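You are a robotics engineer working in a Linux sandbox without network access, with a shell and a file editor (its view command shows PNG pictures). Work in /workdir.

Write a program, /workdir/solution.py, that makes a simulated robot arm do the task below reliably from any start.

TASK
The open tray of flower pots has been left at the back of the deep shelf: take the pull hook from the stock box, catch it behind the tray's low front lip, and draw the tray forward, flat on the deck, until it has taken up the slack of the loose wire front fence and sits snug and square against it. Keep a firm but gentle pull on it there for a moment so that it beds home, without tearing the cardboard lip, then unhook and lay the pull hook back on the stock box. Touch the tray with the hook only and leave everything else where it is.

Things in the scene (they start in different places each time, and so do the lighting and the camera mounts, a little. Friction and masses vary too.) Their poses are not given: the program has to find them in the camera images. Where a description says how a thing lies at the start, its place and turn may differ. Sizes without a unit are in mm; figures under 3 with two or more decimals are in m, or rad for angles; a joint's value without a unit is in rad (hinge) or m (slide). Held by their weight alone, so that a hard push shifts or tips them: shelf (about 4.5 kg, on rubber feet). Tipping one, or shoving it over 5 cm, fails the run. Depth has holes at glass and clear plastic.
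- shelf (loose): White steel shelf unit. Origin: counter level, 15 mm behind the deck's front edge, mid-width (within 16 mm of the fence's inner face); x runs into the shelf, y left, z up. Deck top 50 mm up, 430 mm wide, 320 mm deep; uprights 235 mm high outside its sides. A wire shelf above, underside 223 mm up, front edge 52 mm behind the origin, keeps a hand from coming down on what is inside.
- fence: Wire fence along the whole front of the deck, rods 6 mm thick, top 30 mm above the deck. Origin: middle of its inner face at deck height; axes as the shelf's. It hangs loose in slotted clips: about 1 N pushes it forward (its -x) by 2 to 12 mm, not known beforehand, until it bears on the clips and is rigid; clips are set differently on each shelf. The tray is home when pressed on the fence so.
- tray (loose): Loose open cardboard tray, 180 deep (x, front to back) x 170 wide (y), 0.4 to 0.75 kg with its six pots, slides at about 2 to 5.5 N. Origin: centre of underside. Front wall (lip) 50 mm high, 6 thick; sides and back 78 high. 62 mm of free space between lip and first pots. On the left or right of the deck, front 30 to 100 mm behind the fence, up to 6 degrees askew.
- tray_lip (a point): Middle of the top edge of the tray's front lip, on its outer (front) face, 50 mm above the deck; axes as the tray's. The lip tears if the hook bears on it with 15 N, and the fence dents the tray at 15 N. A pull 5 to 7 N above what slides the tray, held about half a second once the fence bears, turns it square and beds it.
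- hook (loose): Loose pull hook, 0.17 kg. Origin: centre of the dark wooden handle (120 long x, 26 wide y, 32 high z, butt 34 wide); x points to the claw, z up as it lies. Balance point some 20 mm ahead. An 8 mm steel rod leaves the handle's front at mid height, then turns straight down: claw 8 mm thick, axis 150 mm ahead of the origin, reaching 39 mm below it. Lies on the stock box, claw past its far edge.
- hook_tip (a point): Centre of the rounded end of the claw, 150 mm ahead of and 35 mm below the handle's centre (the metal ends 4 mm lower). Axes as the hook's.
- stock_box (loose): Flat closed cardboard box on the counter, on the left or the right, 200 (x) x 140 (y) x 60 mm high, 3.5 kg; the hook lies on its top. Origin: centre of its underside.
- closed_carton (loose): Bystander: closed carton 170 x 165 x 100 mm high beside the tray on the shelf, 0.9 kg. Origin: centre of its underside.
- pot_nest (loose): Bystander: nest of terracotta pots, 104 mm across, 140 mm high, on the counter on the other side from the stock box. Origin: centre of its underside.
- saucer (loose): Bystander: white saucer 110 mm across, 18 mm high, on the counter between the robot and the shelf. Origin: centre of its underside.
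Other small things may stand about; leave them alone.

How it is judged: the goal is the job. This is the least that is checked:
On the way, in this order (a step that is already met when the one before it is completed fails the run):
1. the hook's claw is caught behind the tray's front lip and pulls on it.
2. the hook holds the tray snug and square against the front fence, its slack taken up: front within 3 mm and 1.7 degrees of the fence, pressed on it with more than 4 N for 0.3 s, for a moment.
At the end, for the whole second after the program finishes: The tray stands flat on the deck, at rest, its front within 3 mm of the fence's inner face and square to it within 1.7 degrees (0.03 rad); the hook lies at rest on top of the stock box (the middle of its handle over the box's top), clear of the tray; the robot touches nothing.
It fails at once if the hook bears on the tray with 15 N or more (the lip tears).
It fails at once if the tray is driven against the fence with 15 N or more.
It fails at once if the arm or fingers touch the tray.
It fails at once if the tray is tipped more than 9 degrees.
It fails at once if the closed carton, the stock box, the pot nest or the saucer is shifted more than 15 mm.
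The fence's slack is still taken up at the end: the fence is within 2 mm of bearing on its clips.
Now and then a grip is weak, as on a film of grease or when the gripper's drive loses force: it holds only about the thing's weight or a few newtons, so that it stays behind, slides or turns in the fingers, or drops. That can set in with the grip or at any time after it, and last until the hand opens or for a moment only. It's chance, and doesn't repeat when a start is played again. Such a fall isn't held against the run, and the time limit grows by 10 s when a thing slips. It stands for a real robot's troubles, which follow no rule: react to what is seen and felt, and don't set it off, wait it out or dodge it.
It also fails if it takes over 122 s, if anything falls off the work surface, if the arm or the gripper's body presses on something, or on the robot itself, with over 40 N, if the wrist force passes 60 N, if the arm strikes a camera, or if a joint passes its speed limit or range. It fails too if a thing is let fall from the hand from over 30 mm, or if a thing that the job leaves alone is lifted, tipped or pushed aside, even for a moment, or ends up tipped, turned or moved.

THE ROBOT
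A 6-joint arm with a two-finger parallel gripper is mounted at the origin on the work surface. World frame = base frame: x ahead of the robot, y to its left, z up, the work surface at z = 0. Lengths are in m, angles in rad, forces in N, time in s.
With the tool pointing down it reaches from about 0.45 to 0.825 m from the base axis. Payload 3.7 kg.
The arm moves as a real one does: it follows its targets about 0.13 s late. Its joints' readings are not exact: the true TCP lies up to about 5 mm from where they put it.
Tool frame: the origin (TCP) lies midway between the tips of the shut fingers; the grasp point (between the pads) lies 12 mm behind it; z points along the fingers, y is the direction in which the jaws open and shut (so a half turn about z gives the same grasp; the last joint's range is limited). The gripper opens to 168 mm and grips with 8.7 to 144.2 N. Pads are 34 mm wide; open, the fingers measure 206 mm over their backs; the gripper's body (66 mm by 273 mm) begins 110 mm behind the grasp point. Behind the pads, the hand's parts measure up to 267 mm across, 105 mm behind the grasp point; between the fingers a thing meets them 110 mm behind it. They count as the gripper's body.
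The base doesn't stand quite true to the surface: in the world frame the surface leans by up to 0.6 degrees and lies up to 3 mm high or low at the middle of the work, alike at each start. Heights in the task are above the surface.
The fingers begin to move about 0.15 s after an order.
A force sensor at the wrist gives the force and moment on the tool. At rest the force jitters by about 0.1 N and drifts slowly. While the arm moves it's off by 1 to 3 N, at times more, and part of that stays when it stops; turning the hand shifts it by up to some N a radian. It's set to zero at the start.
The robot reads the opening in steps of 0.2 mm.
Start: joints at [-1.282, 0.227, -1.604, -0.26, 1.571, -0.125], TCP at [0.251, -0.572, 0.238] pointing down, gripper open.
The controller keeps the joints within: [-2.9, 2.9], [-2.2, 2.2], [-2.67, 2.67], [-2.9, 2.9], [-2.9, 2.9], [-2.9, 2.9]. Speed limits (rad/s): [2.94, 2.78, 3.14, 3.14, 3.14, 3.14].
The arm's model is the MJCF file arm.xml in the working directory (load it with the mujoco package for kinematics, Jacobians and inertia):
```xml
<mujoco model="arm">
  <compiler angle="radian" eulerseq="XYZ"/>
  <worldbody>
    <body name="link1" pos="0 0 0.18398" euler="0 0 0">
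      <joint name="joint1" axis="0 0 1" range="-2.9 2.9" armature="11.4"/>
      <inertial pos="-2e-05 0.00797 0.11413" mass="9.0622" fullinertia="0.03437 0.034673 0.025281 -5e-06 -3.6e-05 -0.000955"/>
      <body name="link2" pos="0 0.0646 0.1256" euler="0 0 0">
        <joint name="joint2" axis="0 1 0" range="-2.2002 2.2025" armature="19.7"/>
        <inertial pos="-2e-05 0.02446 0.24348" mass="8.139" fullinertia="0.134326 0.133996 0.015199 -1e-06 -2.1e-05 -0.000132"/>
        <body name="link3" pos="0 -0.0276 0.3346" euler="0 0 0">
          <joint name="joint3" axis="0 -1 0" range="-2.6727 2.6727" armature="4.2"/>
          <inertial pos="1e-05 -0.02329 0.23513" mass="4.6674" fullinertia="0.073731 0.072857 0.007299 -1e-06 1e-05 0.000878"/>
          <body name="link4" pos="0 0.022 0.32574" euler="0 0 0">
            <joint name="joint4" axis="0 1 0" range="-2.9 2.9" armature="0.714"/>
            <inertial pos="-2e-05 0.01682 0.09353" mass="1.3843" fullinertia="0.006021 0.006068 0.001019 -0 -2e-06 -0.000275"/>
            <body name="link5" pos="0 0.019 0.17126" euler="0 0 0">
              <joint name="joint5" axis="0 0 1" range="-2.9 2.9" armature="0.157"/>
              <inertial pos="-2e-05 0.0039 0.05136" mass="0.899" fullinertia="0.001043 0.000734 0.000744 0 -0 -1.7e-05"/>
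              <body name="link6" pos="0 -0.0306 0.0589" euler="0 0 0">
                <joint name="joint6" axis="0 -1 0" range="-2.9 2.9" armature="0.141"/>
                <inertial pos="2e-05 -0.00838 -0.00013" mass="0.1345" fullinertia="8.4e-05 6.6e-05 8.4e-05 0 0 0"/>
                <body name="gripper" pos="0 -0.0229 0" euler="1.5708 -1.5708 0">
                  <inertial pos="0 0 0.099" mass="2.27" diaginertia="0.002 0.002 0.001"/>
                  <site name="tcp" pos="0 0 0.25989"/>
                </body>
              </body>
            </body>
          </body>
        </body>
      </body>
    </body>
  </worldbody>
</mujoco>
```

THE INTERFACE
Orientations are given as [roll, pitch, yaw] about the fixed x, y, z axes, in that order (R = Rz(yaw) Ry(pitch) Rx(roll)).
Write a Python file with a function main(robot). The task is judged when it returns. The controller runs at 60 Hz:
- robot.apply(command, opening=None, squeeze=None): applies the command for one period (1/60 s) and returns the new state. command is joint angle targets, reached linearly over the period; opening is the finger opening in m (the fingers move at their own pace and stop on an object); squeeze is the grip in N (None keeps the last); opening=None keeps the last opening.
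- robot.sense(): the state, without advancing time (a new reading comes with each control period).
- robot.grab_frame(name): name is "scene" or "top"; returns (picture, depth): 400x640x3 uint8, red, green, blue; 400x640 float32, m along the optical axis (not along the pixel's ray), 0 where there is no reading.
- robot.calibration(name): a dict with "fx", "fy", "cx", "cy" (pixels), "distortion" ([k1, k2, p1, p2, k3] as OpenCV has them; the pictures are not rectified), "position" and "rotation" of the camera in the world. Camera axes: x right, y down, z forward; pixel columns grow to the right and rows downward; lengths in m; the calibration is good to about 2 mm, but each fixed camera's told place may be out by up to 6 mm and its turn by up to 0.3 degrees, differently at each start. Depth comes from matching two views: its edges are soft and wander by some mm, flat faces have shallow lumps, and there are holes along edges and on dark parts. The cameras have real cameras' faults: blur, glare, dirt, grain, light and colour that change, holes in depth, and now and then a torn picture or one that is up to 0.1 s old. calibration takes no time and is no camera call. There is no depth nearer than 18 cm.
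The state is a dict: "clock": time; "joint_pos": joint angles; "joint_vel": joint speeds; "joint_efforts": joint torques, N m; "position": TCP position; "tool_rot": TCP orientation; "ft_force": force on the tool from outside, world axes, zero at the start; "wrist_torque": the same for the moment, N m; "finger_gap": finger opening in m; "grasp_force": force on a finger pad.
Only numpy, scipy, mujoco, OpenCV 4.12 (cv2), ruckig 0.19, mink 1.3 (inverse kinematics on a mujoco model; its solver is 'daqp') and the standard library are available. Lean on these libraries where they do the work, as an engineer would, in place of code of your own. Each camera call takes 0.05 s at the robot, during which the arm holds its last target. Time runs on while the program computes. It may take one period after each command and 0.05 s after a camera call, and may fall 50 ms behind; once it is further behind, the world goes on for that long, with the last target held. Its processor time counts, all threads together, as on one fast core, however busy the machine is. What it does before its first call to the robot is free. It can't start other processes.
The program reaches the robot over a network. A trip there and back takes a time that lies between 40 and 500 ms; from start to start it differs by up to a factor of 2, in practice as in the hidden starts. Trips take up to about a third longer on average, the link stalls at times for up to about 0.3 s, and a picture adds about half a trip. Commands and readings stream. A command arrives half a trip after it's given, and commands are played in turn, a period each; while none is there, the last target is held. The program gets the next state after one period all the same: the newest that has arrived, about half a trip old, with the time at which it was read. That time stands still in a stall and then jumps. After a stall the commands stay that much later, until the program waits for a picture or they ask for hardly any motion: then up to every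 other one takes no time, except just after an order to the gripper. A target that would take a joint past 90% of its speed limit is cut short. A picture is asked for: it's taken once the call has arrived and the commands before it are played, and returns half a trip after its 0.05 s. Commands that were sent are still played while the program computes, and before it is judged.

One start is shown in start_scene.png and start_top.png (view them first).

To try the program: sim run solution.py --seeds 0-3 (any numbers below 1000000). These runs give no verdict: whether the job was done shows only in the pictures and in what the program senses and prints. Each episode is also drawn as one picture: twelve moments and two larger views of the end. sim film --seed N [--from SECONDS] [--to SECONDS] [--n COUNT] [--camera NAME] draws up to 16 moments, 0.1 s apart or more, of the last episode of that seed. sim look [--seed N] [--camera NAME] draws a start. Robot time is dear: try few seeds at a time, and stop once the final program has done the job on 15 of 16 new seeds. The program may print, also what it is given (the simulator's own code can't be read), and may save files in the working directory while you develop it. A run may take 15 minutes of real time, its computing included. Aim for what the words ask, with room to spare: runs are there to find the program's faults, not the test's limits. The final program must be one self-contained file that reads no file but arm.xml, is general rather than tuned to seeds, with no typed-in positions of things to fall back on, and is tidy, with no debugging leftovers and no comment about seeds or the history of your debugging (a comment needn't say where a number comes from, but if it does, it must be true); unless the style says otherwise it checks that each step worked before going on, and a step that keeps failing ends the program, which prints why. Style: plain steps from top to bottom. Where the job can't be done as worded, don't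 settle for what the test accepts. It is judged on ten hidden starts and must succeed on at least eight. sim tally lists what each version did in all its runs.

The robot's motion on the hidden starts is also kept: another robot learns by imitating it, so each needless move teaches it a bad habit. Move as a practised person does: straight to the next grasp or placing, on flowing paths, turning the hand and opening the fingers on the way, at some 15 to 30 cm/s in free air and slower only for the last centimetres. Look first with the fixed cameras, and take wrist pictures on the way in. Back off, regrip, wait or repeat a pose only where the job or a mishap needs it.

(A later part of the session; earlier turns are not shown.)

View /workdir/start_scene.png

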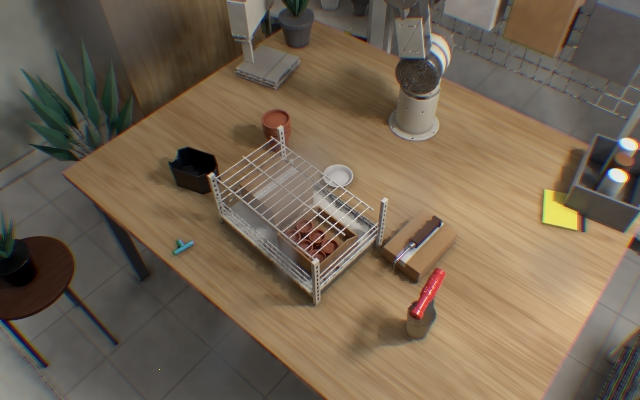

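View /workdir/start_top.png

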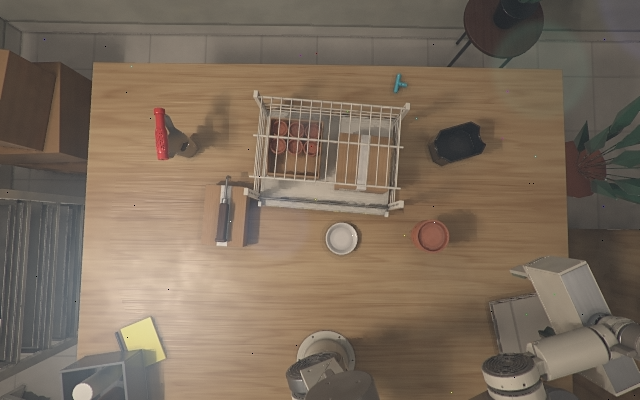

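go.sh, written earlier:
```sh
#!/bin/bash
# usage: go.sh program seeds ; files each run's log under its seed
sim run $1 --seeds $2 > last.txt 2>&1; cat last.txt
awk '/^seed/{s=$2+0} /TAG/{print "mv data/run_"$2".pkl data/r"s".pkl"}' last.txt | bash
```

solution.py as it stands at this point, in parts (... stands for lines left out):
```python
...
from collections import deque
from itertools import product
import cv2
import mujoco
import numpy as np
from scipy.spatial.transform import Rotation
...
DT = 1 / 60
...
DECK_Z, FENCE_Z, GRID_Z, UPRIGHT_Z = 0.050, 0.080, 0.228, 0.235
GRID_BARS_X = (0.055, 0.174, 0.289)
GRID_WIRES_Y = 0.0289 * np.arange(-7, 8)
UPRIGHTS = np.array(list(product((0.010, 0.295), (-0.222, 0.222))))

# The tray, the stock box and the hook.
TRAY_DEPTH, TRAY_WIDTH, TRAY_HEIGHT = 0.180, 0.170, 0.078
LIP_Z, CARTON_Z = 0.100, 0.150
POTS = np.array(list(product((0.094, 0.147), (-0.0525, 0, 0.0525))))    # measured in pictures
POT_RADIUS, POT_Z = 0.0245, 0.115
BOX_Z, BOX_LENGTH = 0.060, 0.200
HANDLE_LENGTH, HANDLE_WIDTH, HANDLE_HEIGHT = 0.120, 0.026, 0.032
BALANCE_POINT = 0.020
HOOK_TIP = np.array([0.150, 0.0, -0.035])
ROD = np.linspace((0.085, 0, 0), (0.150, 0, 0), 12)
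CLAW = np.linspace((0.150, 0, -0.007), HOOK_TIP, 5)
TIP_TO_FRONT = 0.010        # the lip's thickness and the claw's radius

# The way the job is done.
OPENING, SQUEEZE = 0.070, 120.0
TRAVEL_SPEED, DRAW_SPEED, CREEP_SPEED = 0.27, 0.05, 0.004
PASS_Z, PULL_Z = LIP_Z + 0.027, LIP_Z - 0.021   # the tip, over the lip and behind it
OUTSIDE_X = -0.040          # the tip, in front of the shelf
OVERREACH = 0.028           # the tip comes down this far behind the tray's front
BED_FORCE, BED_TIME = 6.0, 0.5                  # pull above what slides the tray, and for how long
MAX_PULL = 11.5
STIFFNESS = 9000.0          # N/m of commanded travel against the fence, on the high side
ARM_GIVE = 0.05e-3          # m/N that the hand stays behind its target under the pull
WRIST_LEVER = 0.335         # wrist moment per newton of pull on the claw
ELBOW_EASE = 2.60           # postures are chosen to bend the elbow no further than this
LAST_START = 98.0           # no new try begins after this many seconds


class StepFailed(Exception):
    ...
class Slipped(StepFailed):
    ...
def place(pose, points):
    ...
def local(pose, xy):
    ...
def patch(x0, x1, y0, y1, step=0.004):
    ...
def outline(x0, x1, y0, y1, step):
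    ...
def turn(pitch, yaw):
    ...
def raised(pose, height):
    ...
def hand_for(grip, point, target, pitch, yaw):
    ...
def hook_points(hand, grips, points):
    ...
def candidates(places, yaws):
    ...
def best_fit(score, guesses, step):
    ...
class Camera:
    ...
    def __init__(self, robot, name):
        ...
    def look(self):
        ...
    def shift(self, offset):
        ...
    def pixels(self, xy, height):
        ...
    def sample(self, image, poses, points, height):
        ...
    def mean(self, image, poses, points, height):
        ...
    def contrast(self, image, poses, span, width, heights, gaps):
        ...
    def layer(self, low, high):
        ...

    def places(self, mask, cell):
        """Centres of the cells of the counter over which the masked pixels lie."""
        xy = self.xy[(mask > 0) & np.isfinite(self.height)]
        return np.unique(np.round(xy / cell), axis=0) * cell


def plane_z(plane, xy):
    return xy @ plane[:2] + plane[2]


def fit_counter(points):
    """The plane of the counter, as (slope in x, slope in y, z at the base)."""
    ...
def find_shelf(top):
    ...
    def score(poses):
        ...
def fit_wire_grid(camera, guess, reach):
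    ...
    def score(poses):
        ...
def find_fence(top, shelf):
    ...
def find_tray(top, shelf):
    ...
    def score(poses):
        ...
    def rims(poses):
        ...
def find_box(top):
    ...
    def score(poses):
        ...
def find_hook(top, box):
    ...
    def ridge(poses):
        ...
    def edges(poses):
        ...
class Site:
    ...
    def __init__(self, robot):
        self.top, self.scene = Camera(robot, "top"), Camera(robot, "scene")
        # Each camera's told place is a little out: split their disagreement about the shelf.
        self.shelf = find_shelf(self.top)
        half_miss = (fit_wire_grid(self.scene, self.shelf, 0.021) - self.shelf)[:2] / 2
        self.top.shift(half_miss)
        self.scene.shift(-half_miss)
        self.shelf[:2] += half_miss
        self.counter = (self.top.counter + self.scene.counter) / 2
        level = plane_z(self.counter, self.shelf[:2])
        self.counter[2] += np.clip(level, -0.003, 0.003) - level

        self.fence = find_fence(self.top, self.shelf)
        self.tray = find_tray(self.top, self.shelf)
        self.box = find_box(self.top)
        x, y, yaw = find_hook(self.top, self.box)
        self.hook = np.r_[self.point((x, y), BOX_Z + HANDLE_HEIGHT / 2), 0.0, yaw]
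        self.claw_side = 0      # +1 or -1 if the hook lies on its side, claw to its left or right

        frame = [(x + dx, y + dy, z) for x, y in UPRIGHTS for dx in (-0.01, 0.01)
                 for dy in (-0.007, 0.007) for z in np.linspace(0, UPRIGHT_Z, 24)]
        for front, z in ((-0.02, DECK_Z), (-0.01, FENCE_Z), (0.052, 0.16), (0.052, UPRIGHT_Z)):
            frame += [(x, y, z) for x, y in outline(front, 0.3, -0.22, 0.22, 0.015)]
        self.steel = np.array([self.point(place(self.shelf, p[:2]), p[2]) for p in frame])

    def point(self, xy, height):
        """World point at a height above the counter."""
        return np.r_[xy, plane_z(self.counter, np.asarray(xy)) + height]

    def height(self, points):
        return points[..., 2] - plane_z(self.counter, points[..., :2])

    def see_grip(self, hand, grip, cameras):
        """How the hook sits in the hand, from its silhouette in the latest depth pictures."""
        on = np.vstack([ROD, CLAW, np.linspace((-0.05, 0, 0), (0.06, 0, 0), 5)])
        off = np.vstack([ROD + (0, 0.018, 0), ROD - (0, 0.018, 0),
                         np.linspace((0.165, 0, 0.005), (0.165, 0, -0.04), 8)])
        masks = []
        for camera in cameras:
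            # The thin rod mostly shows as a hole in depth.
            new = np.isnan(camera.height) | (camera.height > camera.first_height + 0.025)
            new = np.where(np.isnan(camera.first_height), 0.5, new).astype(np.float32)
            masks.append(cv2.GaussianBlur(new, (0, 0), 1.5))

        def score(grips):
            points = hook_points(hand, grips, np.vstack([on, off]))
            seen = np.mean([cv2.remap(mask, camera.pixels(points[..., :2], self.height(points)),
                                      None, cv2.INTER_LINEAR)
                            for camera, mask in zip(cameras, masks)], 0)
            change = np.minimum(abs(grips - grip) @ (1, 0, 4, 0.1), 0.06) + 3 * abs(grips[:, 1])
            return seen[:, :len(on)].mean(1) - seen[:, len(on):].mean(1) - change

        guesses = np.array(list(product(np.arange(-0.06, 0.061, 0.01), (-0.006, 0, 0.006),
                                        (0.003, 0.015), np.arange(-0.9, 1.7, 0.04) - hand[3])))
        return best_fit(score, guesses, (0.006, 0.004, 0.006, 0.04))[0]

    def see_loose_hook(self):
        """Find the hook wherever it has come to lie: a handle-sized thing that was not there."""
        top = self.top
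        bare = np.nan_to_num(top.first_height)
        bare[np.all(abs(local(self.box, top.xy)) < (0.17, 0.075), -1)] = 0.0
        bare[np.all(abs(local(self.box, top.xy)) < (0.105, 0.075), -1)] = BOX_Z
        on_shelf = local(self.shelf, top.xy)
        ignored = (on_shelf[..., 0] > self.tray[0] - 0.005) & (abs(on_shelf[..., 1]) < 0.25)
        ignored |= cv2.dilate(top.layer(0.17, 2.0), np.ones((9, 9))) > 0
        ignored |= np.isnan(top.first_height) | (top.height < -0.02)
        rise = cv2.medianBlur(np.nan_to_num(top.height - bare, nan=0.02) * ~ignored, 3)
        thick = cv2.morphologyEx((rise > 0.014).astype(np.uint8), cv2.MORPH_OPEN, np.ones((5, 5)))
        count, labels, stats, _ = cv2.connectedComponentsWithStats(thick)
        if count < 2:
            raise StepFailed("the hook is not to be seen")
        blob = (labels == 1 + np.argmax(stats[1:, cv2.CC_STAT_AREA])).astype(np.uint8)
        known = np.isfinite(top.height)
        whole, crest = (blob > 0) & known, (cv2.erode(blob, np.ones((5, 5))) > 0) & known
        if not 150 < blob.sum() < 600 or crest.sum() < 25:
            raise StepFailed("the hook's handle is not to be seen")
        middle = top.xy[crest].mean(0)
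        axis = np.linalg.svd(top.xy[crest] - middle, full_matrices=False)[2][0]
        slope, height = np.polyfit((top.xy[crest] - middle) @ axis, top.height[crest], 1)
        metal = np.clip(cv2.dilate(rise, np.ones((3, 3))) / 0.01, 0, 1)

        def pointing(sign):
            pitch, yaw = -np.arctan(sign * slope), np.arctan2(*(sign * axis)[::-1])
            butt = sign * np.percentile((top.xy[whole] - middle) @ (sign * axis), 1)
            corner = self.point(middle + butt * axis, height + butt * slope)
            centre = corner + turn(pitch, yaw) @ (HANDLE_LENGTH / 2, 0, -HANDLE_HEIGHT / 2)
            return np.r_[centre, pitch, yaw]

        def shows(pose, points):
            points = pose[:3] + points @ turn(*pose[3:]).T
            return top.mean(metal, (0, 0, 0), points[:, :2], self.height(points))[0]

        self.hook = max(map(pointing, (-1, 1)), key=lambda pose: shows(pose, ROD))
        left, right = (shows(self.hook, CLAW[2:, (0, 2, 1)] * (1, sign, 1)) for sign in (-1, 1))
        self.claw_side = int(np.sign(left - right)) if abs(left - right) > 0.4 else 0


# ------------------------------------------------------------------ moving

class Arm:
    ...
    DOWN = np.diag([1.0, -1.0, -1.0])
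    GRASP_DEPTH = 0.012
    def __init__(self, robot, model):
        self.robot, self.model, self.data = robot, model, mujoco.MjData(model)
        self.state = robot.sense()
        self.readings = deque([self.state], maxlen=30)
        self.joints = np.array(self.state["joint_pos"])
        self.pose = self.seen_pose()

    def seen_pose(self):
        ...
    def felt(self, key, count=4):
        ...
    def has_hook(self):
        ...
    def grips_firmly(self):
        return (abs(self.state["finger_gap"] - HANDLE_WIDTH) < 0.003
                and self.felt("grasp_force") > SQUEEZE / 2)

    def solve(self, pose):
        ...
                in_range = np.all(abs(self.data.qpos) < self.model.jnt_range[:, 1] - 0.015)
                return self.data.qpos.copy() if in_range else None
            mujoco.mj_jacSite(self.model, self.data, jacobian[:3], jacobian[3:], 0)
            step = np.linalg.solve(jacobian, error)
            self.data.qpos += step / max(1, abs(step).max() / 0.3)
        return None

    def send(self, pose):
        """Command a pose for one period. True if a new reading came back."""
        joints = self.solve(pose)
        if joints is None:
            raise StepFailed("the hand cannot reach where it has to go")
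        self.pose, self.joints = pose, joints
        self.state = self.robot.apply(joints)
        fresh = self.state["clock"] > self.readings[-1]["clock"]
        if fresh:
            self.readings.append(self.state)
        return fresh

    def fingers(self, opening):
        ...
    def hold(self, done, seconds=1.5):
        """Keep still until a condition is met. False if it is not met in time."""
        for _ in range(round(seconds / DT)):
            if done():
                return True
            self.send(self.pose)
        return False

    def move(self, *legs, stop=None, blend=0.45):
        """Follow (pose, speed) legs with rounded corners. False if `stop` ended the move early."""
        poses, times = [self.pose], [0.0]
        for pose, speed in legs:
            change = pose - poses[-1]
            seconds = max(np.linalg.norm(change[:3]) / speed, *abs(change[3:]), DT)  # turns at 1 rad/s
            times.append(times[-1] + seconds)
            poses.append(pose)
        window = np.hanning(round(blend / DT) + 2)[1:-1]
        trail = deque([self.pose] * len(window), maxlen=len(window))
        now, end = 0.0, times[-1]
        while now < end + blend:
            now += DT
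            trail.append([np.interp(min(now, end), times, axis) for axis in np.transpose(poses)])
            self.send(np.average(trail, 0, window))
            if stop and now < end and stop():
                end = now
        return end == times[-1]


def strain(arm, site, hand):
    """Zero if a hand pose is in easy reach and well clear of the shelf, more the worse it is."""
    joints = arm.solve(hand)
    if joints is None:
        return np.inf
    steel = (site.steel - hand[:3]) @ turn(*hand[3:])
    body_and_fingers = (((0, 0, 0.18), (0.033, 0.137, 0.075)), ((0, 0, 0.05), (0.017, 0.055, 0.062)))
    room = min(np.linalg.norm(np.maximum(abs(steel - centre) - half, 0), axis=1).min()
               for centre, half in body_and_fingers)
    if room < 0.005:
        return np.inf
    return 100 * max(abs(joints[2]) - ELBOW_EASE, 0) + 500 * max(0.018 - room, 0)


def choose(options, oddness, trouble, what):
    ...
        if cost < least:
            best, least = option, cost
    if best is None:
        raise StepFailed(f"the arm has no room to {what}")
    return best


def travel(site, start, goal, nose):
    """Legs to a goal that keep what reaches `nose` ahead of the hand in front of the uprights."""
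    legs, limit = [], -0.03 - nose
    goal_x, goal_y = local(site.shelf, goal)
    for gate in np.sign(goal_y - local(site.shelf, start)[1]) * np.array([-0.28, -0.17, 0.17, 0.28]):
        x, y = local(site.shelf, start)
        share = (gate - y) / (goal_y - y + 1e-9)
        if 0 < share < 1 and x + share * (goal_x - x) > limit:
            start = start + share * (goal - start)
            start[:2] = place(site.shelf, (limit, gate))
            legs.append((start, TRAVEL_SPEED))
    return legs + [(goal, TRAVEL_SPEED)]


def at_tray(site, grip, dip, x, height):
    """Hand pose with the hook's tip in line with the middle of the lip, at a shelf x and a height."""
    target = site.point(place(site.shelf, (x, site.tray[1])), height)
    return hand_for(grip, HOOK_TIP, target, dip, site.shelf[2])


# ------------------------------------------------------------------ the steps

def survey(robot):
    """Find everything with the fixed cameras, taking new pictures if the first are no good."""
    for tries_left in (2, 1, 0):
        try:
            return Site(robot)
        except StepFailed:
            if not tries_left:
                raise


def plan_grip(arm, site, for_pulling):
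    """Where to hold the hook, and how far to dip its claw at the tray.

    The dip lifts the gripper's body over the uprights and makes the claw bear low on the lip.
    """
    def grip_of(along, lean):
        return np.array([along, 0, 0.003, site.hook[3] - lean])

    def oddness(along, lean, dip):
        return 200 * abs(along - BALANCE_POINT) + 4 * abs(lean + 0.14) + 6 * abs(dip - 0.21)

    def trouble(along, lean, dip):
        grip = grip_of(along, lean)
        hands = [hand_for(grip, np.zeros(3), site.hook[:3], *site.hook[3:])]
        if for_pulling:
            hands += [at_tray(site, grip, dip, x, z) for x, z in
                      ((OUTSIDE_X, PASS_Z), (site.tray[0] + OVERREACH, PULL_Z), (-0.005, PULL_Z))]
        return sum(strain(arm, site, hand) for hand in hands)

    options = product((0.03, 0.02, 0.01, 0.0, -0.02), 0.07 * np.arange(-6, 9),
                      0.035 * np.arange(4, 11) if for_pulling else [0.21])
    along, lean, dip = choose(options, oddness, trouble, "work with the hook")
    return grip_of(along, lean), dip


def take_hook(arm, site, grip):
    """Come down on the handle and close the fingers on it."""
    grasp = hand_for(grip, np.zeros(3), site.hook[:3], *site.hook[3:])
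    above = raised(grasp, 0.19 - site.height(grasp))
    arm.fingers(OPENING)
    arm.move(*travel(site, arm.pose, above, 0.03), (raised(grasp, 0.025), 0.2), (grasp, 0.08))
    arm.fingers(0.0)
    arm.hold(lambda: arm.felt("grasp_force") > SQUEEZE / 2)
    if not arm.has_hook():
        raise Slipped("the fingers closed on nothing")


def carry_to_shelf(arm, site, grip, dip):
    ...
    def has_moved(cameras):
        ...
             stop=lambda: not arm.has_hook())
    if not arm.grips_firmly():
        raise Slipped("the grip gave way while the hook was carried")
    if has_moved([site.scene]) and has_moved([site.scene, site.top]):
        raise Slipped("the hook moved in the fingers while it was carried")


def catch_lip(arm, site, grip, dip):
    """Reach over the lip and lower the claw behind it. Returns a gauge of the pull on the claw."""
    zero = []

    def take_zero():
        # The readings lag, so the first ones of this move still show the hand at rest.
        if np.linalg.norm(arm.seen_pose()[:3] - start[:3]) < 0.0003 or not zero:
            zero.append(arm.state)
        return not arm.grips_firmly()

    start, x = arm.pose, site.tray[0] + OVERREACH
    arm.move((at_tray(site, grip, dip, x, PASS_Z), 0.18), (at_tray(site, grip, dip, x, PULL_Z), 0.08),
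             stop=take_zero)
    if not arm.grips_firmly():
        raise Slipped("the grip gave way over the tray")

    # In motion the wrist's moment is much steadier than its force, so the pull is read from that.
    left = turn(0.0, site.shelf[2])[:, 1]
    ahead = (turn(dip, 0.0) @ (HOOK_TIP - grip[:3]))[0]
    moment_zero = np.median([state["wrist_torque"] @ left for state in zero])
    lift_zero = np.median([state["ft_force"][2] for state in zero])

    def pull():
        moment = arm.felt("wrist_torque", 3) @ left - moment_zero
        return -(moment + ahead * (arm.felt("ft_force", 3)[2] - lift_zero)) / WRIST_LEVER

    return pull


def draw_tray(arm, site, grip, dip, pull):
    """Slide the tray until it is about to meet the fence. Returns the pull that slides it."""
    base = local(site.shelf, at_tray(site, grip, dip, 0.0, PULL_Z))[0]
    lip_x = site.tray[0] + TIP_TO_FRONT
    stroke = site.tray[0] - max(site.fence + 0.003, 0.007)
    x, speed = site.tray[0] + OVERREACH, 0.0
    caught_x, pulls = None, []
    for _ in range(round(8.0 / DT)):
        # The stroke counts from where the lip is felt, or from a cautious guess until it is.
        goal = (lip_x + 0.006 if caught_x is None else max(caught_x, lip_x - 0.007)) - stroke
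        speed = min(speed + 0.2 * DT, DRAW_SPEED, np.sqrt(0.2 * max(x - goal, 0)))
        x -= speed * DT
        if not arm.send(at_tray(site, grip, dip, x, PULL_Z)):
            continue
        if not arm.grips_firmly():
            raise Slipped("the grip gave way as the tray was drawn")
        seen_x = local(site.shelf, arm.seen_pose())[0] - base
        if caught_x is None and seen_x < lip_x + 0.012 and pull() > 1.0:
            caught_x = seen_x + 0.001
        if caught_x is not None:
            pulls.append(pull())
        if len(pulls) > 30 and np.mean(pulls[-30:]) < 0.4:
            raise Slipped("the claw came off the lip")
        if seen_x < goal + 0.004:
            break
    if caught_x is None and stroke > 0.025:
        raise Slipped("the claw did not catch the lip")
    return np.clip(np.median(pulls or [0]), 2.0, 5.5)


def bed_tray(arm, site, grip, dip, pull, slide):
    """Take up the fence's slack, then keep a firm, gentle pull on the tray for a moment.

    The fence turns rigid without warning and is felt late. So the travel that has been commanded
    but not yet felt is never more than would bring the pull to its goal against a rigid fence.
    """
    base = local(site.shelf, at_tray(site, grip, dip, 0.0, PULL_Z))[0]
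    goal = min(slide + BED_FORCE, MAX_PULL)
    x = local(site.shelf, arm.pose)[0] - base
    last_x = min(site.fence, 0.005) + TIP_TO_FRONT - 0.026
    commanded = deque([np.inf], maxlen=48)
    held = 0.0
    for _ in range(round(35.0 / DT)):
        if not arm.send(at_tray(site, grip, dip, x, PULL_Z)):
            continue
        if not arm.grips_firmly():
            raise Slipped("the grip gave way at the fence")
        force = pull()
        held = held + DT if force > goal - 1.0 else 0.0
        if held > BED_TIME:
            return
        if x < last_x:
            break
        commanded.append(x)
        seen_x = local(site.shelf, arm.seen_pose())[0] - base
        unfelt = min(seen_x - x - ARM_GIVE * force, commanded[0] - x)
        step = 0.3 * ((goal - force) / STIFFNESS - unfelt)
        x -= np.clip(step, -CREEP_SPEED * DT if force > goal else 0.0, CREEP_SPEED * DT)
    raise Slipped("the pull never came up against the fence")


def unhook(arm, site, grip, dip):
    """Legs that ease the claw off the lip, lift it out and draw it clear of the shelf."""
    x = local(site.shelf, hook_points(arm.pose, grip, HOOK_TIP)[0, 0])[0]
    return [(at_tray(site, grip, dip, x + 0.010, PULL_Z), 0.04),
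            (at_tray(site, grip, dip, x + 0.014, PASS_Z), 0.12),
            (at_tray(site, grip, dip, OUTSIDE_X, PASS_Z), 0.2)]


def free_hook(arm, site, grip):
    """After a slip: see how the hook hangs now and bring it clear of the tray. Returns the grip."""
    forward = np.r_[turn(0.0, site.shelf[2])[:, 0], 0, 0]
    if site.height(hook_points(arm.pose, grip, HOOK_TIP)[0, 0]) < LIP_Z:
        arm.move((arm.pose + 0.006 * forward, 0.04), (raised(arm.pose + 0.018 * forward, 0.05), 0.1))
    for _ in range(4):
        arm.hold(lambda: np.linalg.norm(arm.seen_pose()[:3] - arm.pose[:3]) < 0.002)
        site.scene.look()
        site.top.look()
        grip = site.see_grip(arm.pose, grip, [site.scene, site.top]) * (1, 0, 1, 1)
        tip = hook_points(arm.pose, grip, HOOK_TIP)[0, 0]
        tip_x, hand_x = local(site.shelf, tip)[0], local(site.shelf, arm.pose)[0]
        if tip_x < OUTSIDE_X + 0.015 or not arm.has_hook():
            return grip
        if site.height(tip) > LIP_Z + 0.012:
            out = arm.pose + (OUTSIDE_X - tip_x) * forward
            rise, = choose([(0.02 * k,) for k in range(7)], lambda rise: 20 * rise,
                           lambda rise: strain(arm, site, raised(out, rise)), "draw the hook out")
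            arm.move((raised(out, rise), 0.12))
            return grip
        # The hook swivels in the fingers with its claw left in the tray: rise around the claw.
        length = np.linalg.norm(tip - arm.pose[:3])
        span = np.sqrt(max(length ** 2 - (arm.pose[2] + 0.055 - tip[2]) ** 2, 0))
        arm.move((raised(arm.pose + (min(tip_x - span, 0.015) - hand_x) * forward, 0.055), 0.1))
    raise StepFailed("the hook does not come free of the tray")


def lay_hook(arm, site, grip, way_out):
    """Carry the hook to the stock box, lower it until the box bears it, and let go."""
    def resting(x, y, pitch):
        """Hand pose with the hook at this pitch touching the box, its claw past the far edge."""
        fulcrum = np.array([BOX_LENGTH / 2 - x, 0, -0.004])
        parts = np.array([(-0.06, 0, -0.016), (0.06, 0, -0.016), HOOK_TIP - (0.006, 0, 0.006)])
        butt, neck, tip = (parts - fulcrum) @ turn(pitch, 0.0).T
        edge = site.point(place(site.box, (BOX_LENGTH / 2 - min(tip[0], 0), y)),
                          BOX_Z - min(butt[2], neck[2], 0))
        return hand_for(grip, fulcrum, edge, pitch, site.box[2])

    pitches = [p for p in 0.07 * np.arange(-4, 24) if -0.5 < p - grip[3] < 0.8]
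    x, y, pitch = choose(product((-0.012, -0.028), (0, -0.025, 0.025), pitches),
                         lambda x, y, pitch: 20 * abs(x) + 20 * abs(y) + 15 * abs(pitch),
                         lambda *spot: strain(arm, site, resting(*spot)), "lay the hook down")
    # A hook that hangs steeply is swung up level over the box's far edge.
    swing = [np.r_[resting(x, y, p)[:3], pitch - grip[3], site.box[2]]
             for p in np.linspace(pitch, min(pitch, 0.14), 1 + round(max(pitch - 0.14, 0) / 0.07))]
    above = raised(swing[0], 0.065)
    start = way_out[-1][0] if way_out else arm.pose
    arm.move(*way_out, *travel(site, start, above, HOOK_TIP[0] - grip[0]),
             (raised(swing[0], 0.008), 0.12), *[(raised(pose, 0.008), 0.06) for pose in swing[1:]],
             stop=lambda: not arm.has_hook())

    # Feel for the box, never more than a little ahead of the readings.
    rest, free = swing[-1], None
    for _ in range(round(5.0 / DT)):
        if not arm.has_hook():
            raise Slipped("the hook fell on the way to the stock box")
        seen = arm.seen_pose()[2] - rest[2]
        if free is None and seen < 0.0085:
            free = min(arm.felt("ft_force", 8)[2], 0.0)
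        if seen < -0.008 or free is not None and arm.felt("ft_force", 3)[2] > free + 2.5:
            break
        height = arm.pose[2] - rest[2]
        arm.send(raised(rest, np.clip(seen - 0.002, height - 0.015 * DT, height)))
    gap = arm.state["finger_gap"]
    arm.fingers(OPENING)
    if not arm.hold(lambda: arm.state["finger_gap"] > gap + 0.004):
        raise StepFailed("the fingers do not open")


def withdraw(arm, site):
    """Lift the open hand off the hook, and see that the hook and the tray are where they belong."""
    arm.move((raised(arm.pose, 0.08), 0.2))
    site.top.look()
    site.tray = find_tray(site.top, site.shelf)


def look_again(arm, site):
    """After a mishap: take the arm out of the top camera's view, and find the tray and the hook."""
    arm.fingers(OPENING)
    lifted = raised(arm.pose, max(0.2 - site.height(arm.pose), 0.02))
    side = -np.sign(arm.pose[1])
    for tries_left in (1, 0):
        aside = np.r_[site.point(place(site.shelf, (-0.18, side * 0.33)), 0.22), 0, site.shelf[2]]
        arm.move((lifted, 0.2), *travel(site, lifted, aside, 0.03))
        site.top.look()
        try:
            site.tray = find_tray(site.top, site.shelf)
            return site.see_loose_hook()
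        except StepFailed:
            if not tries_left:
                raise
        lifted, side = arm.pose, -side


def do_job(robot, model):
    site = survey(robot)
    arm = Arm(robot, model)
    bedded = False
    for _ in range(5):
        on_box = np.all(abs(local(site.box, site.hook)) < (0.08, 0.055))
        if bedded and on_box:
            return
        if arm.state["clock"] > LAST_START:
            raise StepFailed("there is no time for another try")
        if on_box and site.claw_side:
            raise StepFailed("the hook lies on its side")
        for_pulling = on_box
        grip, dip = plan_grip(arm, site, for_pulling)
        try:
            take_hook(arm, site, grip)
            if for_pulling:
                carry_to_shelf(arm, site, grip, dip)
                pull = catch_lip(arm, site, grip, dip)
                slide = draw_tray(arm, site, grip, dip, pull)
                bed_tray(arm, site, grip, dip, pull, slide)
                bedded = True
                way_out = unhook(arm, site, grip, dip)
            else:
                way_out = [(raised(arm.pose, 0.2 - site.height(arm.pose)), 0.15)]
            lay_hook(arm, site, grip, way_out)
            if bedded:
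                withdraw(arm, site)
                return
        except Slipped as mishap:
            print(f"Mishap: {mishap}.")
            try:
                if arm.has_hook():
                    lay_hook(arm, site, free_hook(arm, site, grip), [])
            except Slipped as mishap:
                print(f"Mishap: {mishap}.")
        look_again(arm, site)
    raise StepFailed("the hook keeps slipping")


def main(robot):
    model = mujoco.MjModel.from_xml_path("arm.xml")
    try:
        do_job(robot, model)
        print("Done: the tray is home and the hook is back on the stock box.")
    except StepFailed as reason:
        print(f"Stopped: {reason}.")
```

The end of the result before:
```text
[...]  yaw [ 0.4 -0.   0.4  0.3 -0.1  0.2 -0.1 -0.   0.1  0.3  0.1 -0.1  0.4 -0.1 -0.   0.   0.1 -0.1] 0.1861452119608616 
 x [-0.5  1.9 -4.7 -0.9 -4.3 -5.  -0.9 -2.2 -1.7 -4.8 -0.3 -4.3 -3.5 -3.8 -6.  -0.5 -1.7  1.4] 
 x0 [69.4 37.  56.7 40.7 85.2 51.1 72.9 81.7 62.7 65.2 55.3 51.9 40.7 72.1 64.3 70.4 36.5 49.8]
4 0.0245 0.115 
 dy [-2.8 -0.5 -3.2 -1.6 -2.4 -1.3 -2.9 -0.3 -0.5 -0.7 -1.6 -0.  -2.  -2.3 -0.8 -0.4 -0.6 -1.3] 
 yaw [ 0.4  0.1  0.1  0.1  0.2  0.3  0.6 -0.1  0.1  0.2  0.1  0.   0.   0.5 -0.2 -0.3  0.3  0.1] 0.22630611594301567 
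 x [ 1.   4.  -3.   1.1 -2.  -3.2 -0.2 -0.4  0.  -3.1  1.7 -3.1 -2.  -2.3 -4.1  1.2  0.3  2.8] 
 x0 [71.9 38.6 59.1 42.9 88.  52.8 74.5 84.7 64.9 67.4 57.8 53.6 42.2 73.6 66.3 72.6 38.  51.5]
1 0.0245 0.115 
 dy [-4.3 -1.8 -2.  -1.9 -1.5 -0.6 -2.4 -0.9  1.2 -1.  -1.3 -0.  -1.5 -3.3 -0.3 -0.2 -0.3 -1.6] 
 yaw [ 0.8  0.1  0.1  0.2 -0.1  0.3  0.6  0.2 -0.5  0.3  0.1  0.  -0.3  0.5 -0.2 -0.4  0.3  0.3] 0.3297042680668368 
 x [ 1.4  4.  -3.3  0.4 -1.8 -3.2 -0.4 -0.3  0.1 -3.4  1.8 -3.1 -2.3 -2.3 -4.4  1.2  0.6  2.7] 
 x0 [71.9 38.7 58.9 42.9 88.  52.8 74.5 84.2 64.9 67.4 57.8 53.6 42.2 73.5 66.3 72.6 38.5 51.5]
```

```bash
cd /workdir; cat > ed.py <<'E'
class Ed:
    def __enter__(s): s.t=open('solution.py').read(); return s
    def __exit__(s,e,*a):
        if e is None: open('solution.py','w').write(s.t)
    def r(s,a,b):
        assert a in s.t,a; s.t=s.t.replace(a,b)
    def cut(s,a,b,new):
        i=s.t.index(a); j=s.t.index(b,i) if b else len(s.t); s.t=s.t[:i]+new+s.t[j:]
E
python - <<'E'
from ed import Ed
with Ed() as e:
    e.r("WW *","2 *"); e.r("0.0245, 0.115","0.0235, 0.115")
    e.r("STIFFNESS = 9000.0 ","CREEP_RISE = 0.06           # a claw that slides up the lip meets the fence more softly than one that sticks\nSTIFFNESS = 8000.0 ")
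    e.r("TRAVEL_SPEED, DRAW_SPEED, CREEP_SPEED = 0.27, 0.05, 0.004\n","TRAVEL_SPEED, DRAW_SPEED, CREEP_SPEED = 0.27, 0.045, 0.004\nTURN_SPEEDS = (0.45, 1.0)   # pitch and yaw\n")
    e.r("*abs(change[3:]), DT)  # turns at 1 rad/s","*abs(change[3:]) / TURN_SPEEDS, DT)")
    e.r("max(site.fence + 0.003, 0.007)","max(site.fence + 0.001, 0.008)")
    e.r("        self.pose = self.seen_pose()\n","        self.pose = self.last_held = self.seen_pose()\n        self.opening = None\n")
    e.r("""            self.readings.append(self.state)
""","""            self.readings.append(self.state)
        if self.has_hook():
            self.last_held = self.state["position"]
""")
    e.cut("def travel(","def at_tray",'''def travel(arm, site, start, goal, nose):
    """Legs across the front of the shelf for a hand that reaches `nose` ahead of its grasp point.

    The way is straight, but for a bend around an upright and an arch where the elbow needs one.
    """
    corners, limit = [start], -0.03 - nose
    goal_x, goal_y = local(site.shelf, goal)
    for gate in np.sign(goal_y - local(site.shelf, start)[1]) * np.array([-0.28, -0.17, 0.17, 0.28]):
        x, y = local(site.shelf, corners[-1])
        share = (gate - y) / (goal_y - y + 1e-9)
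        if 0 < share < 1 and x + share * (goal_x - x) > limit:
            corners.append(corners[-1] + share * (goal - corners[-1]))
            corners[-1][:2] = place(site.shelf, (limit, gate))
    corners = np.array(corners + [goal])
    along = np.r_[0, np.cumsum(np.linalg.norm(np.diff(corners[:, :3], axis=0), axis=1))]
    shares = np.linspace(0.1, 1, 10)
    poses = np.transpose([np.interp(shares * along[-1], along, axis) for axis in corners.T])
    for arch in np.arange(0, 0.11, 0.02):
        way = [raised(pose, arch * np.sin(np.pi * share)) for pose, share in zip(poses, shares)]
        if all(arm.elbow(pose) < ELBOW_EASE + 0.03 for pose in way[:-1]):
            break
    return [(pose, TRAVEL_SPEED) for pose in way]


''')
    e.r("travel(site,","travel(arm, site,")
    e.r('''    def send(self, pose):''','''    def elbow(self, pose):
        """How far the elbow bends for a hand pose."""
        joints = self.solve(pose)
        return np.inf if joints is None else abs(joints[2])

    def send(self, pose):''')
    e.r('''    joints = arm.solve(hand)
    if joints is None:
        return np.inf
''','')
    e.r("abs(joints[2]) - ELBOW_EASE","arm.elbow(hand) - ELBOW_EASE")
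    e.cut("    arm.fingers(0.0)\n","def catch_lip",'''    for _ in range(2):
        arm.fingers(0.0)
        if arm.hold(arm.grips_firmly):
            return
        arm.fingers(OPENING)
        arm.hold(lambda: arm.state["finger_gap"] > HANDLE_WIDTH + 0.02)
    raise Slipped("the fingers get no firm hold of the handle")


def carry_to_shelf(arm, site, grip, dip):
    """Bring the claw in front of the tray and see that the hook still sits as it was taken.

    Returns the grip, corrected for how far to the side the claw is seen to be.
    """
    lifted, outside = raised(arm.pose, 0.06), at_tray(site, grip, dip, OUTSIDE_X, PASS_Z)
    arm.move((lifted, 0.15), *travel(arm, site, lifted, outside, HOOK_TIP[0] - grip[0]),
             stop=lambda: not arm.has_hook())
    if not arm.grips_firmly():
        raise Slipped("the grip gave way while the hook was carried")
    # The second camera is asked only if the first leaves doubt.
    for cameras in ([site.scene], [site.scene, site.top]):
        cameras[-1].look()
        seen = site.see_grip(arm.pose, grip, cameras)
        taken_tip, seen_tip = hook_points(arm.pose, [grip, seen], HOOK_TIP)[:, 0]
        if np.all(abs(seen_tip - taken_tip) < (0.012, 0.02, 0.014)):
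            return grip + (0, seen[1], 0, 0)
    raise Slipped("the hook moved in the fingers while it was carried")


''')
    e.r('''abs(self.state["finger_gap"] - HANDLE_WIDTH) < 0.003''','''HANDLE_WIDTH - 0.003 < self.state["finger_gap"] < HANDLE_HEIGHT + 0.001''')
    e.r('''    x = local(site.shelf, arm.pose)[0] - base
''','''    x = first_x = local(site.shelf, arm.pose)[0] - base
''')
    e.r('''    for _ in range(round(35.0 / DT)):
        if not arm.send(at_tray(site, grip, dip, x, PULL_Z)):''','''    for _ in range(round(35.0 / DT)):
        if not arm.send(at_tray(site, grip, dip, x, PULL_Z + CREEP_RISE * (first_x - x))):''')
    e.r('''lower it until the box bears it, and let go."""''','''lower it onto the top and let go."""''')
    e.cut("             (raised(swing[0], 0.008), 0.12)","    gap = arm.state",'''             (raised(swing[0], 0.005), 0.12), *[(raised(pose, 0.005), 0.06) for pose in swing[1:]],
             stop=lambda: not arm.has_hook())

    # The hook may have sagged in the fingers, so the last bit keeps only a little ahead of the readings.
    rest = swing[-1]
    for _ in range(round(4.0 / DT)):
        if not arm.has_hook():
            raise Slipped("the hook fell on the way to the stock box")
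        height, seen = arm.pose[2] - rest[2], arm.seen_pose()[2] - rest[2]
        if height < 0.001 or seen < 0.008 and arm.felt("ft_force")[2] > 4.0:
            break
        arm.send(raised(rest, height - 0.15 * max(height - seen + 0.003, 0)))
''')
    e.cut("def withdraw",None,'''def withdraw(arm, site):
    """Lift the open hand and look at the work. True if the claw shows past the box's far edge."""
    arm.move((raised(arm.pose, 0.08), 0.2))
    site.see_tray()
    past_edge = np.all(abs(local(site.box, site.top.xy) - (0.14, 0)) < (0.03, 0.05), -1)
    return site.top.layer(0.025, 0.10)[past_edge].sum() >= 4


def look_again(arm, site):
    """After a mishap: take the arm out of the top camera's way, and find the tray and the hook."""
    arm.fingers(OPENING)
    lost_y = local(site.shelf, arm.last_held)[1]
    side = np.sign(lost_y)
    for y in (lost_y - side * 0.3, -side * 0.4, side * 0.45):
        lifted = raised(arm.pose, max(0.2 - site.height(arm.pose), 0))
        aside = np.r_[site.point(place(site.shelf, (-0.15, y)), 0.22), 0.0, site.shelf[2]]
        arm.move((lifted, 0.2), *travel(arm, site, lifted, aside, 0.03))
        site.see_tray()
        if site.see_loose_hook():
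            return
    raise StepFailed("the hook is not to be seen where the hand could take it")


def pull_tray_home(arm, site):
    """The job itself, from taking the hook to laying it back."""
    grip, dip = plan_grip(arm, site, for_pulling=True)
    take_hook(arm, site, grip)
    grip = carry_to_shelf(arm, site, grip, dip)
    pull = catch_lip(arm, site, grip, dip)
    slide = draw_tray(arm, site, grip, dip, pull)
    bed_tray(arm, site, grip, dip, pull, slide)
    site.bedded = True
    lay_hook(arm, site, grip, unhook(arm, site, grip, dip))


def fetch_hook(arm, site):
    """Bring a fallen hook back to the stock box."""
    grip, _ = plan_grip(arm, site, for_pulling=False)
    take_hook(arm, site, grip)
    lifted = raised(arm.pose, 0.18 - site.height(arm.pose))
    back = min(-0.17 - local(site.shelf, lifted)[0], 0)
    clear = np.r_[lifted[:3] + turn(0.0, site.shelf[2]) @ (back, 0, 0.02), lifted[3:]]
    lay_hook(arm, site, grip, [(lifted, 0.12), (clear, 0.2)])


def do_job(robot, model):
    site = survey(robot)
    arm = Arm(robot, model)
    for _ in range(8):
        try:
            if arm.has_hook():
                lay_hook(arm, site, free_hook(arm, site), [])
            elif not site.hook_on_box():
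                fetch_hook(arm, site)
            elif site.claw_side:
                raise StepFailed("the hook lies on its side, and cannot be taken claw down")
            elif arm.state["clock"] > LAST_START:
                raise StepFailed("there is no time for another pull")
            else:
                pull_tray_home(arm, site)
            if site.bedded and withdraw(arm, site) and site.tray_home():
                return
        except Slipped as mishap:
            print(f"Mishap: {mishap}.")
        if not arm.has_hook():
            look_again(arm, site)
            if site.tray_home() and site.hook_on_box():
                return
    raise StepFailed("the hook keeps slipping")


def main(robot):
    model = mujoco.MjModel.from_xml_path("arm.xml")
    try:
        do_job(robot, model)
        print("Done: the tray is home and the hook is back on the stock box.")
    except StepFailed as reason:
        print(f"Stopped: {reason}.")
''')
    e.r("def free_hook(arm, site, grip):","def free_hook(arm, site):")
    e.r("    forward = np.r_[turn(0.0, site.shelf[2])[:, 0], 0, 0]\n","    grip, forward = arm.grip, np.r_[turn(0.0, site.shelf[2])[:, 0], 0, 0]\n")
    e.r("        self.opening = None\n","        self.opening = self.grip = None\n")
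    e.r("        if arm.hold(arm.grips_firmly):\n","        if arm.hold(arm.grips_firmly):\n            arm.grip = grip\n")
    e.r('''        x, y, yaw = find_hook(self.top, self.box)
        self.hook = np.r_[self.point((x, y), BOX_Z + HANDLE_HEIGHT / 2), 0.0, yaw]
''','''        self.hook = self.hook_at_rest()
''')
    e.r("claw to its left or right\n","claw to its left or right\n        self.bedded = False\n")
    e.r('''    def see_grip(self''','''    def hook_at_rest(self):
        """Pose of the hook lying level on the stock box."""
        x, y, yaw = find_hook(self.top, self.box)
        return np.r_[self.point((x, y), BOX_Z + HANDLE_HEIGHT / 2), 0.0, yaw]

    def hook_on_box(self):
        return np.all(abs(local(self.box, self.hook)) < (0.085, 0.06))

    def tray_home(self):
        x, _, yaw = self.tray
        return self.bedded and x < max(self.fence, 0.005) + 0.003 and abs(yaw) < 0.025

    def see_tray(self):
        def look():
            self.top.look()
            return find_tray(self.top, self.shelf)

        self.tray = retry(look)

    def see_grip(self''')
    e.cut("def survey(robot)","def plan_grip","")
    e.r("site = survey(robot)","site = retry(lambda: Site(robot))")
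    e.r("def plane_z(",'''def retry(look):
    """Look again, up to twice, if the pictures are no good."""
    for tries_left in (2, 1, 0):
        try:
            return look()
        except StepFailed:
            if not tries_left:
                raise


def plane_z(''')
    e.r('''a handle-sized thing that was not there."""''','''a handle-sized thing that was not there.

        False if it does not show whole in the latest top picture.
        """''')
    e.r('''raise StepFailed("the hook is not to be seen")''','return False')
    e.r('''raise StepFailed("the hook's handle is not to be seen")''','return False')
    e.r('''        slope, height = np.polyfit''','''        if not 0.095 < np.ptp(top.xy[whole] @ axis) < 0.16:
            return False
        slope, height = np.polyfit''')
    e.r('''> 0.4 else 0
''','''> 0.4 else 0
        level = local(self.box, self.hook)[0] > -0.04 and abs(self.hook[4] - self.box[2]) < 0.4
        if self.hook_on_box() and level and abs(self.hook[3]) < 0.08 and not self.claw_side:
            self.hook = self.hook_at_rest()
        return True
''')
t=open('trace_part.txt').read()
t=t.replace("_tr('survey',lambda a,s:f'shelf {s.shelf} tray {s.tray} fence {s.fence:.4f} hook {s.hook}')","_tr('retry',lambda a,s:f'shelf {s.shelf} tray {s.tray} fence {s.fence:.4f} hook {s.hook}' if isinstance(s,Site) else '')")
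t=t.replace("'pull %.2f front %.4f'%(a[4](),","'pull %.2f front %.4f'%(a[4](),")
open('trace_part.txt','w').write(t)
E
cat > fault.txt <<'E'

# dev only: imitate a mishap DELAY seconds into step STEP
_F=dict(n=None,on=False,done=False)
_f0=globals()[STEP]
def _f1(*a,**k):
    if _F['n'] is None: _F['n']=-round(DELAY*60)
    return _f0(*a,**k)
globals()[STEP]=_f1
_ap=_W.apply
def _ap2(s,q,**k):
    if _F['n'] is not None and not _F['done']:
        if _F['n']==0: k=dict(FAULT); _F['on']=True; print('      FAULT',s.sense()['clock'])
        elif _F['on'] and k.get('opening',0)>0: _F.update(on=False,done=True)
        elif _F['n']==round(LAST*60): k=dict(opening=0,squeeze=SQUEEZE)
        elif _F['n']==round(LAST*60)+50: _F.update(on=False,done=True)
        _F['n']+=1
    st=dict(_ap(s,q,**k))
    if _F['on']: st['grasp_force']=SQUEEZE
    return st
_W.apply=_ap2
E
cat > f.sh <<'E'
#!/bin/bash
# seed step delay last fault
(cat solution.py trace_part.txt logwrap.py; echo "STEP,DELAY,LAST,FAULT='$2',$3,$4,dict($5)"; cat fault.txt) > devf.py; ./go.sh devf.py $1 | grep -v -e TAG -e 'retry $'
E
chmod +x f.sh; ./f.sh 18 carry_to_shelf 1.0 0.3 opening=0.034; ./f.sh 19 draw_tray 0 99 squeeze=8.7;  ./f.sh 20 draw_tray 0.6 0.4 opening=0.034
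```

```text
seed 18: ran (48.83 s, 0.47 s of it while the program computed)
  peaks (forces smoothed over 0.04 s; joint_speed as a share of its limit): {'wrist_N': 8.75, 'joint_speed': 0.38}
  printed:
      1.1 retry shelf [ 0.4764 -0.0551 -0.0761] tray [0.0769 0.0993 0.0156] fence 0.0105 hook [0.3682 0.4274 0.0712 0.     0.1672]
      1.1 plan_grip (array([0.02 , 0.   , 0.003, 0.14 ]), np.float64(0.28))
          FAULT 8.0333
    Mishap: the grip gave way while the hook was carried.
     11.0 look_again tray [0.0767 0.0991 0.0194] hook [ 0.325   0.2781  0.0181 -0.1084  0.0597] in box [-0.062  -0.1317] side 0
     11.0 plan_grip (array([ 0.02  ,  0.    ,  0.003 , -0.0384]), 0.21)
     19.0 lay_hook h 0.0802 elbow -2.56
     21.8 look_again tray [0.077  0.0994 0.0113] hook [0.3645 0.4155 0.0712 0.     0.0425] in box [-0.0173  0.0042] side 0
     21.8 plan_grip (array([0.02 , 0.   , 0.003, 0.14 ]), np.float64(0.28))
          grip 1 [ 0.0163 -0.0075  0.003   0.145 ] tip [ 0.0038  0.0072 -0.0016]
     31.9 draw_tray 2.26
     40.4 bed_tray pull 7.94 front -0.0025
     45.0 lay_hook h 0.0802 elbow -2.56
     46.4 withdraw True tray [0.0007 0.0985 0.0013]
    Done: the tray is home and the hook is back on the stock box.
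seed 18 drawn, picture: /workdir/pics/film_27_18.png
1 run
seed 19: ran (31.48 s, 0.34 s of it while the program computed)
  peaks (forces smoothed over 0.04 s; joint_speed as a share of its limit): {'wrist_N': 13.48, 'joint_speed': 0.36}
  printed:
      0.8 retry shelf [ 0.526   0.1414 -0.0773] tray [0.0357 0.1032 0.0063] fence 0.0090 hook [ 0.4529 -0.3395  0.0787  0.      0.0647]
      0.8 plan_grip (array([0.02 , 0.   , 0.003, 0.14 ]), np.float64(0.21000000000000002))
          grip 1 [ 0.023  -0.0025  0.003   0.14  ] tip [-0.0027  0.0027  0.0006]
          FAULT 9.125
     10.4 draw_tray 2.00
     22.6 bed_tray pull 7.71 front -0.0011
     28.1 lay_hook h 0.0801 elbow -2.60
     29.4 withdraw True tray [ 0.0018  0.1035 -0.0038]
    Done: the tray is home and the hook is back on the stock box.
seed 19 drawn, picture: /workdir/pics/film_28_19.png
1 run
seed 20: ran (29.59 s, 0.41 s of it while the program computed)
  peaks (forces smoothed over 0.04 s; joint_speed as a share of its limit): {'wrist_N': 6.58, 'joint_speed': 0.34}
  printed:
      1.0 retry shelf [ 0.573  -0.0529  0.0037] tray [0.0388 0.0884 0.0992] fence 0.0060 hook [0.4674 0.2704 0.0757 0.     0.1122]
      1.0 plan_grip (array([0.02 , 0.   , 0.003, 0.14 ]), np.float64(0.17500000000000002))
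          grip 1 [0.0185 0.     0.003  0.145 ] tip [ 0.0012  0.     -0.0009]
          FAULT 10.8667
    Mishap: the grip gave way as the tray was drawn.
          grip 2 [ 0.0108 -0.0055  0.003   0.43  ] tip [-0.014   0.0054 -0.0364]
     13.7 free_hook [ 0.0108 -0.      0.003   0.43  ]
    Mishap: the hook fell on the way to the stock box.
     16.3 look_again tray [0.0347 0.0893 0.0847] hook [ 0.4856  0.0648  0.039  -0.4422 -0.2075] in box [-0.0045 -0.2032] side 0
     16.3 plan_grip (array([ 0.02  ,  0.    ,  0.003 , -0.3022]), 0.21)
     24.5 lay_hook h 0.0858 elbow -2.48
     27.2 look_again tray [0.0349 0.0892 0.0861] hook [0.4538 0.26   0.0712 0.0584 0.0763] in box [-0.0305 -0.0071] side -1
    Stopped: the hook lies on its side, and cannot be taken claw down.
seed 20 drawn, picture: /workdir/pics/film_29_20.png
1 run
```

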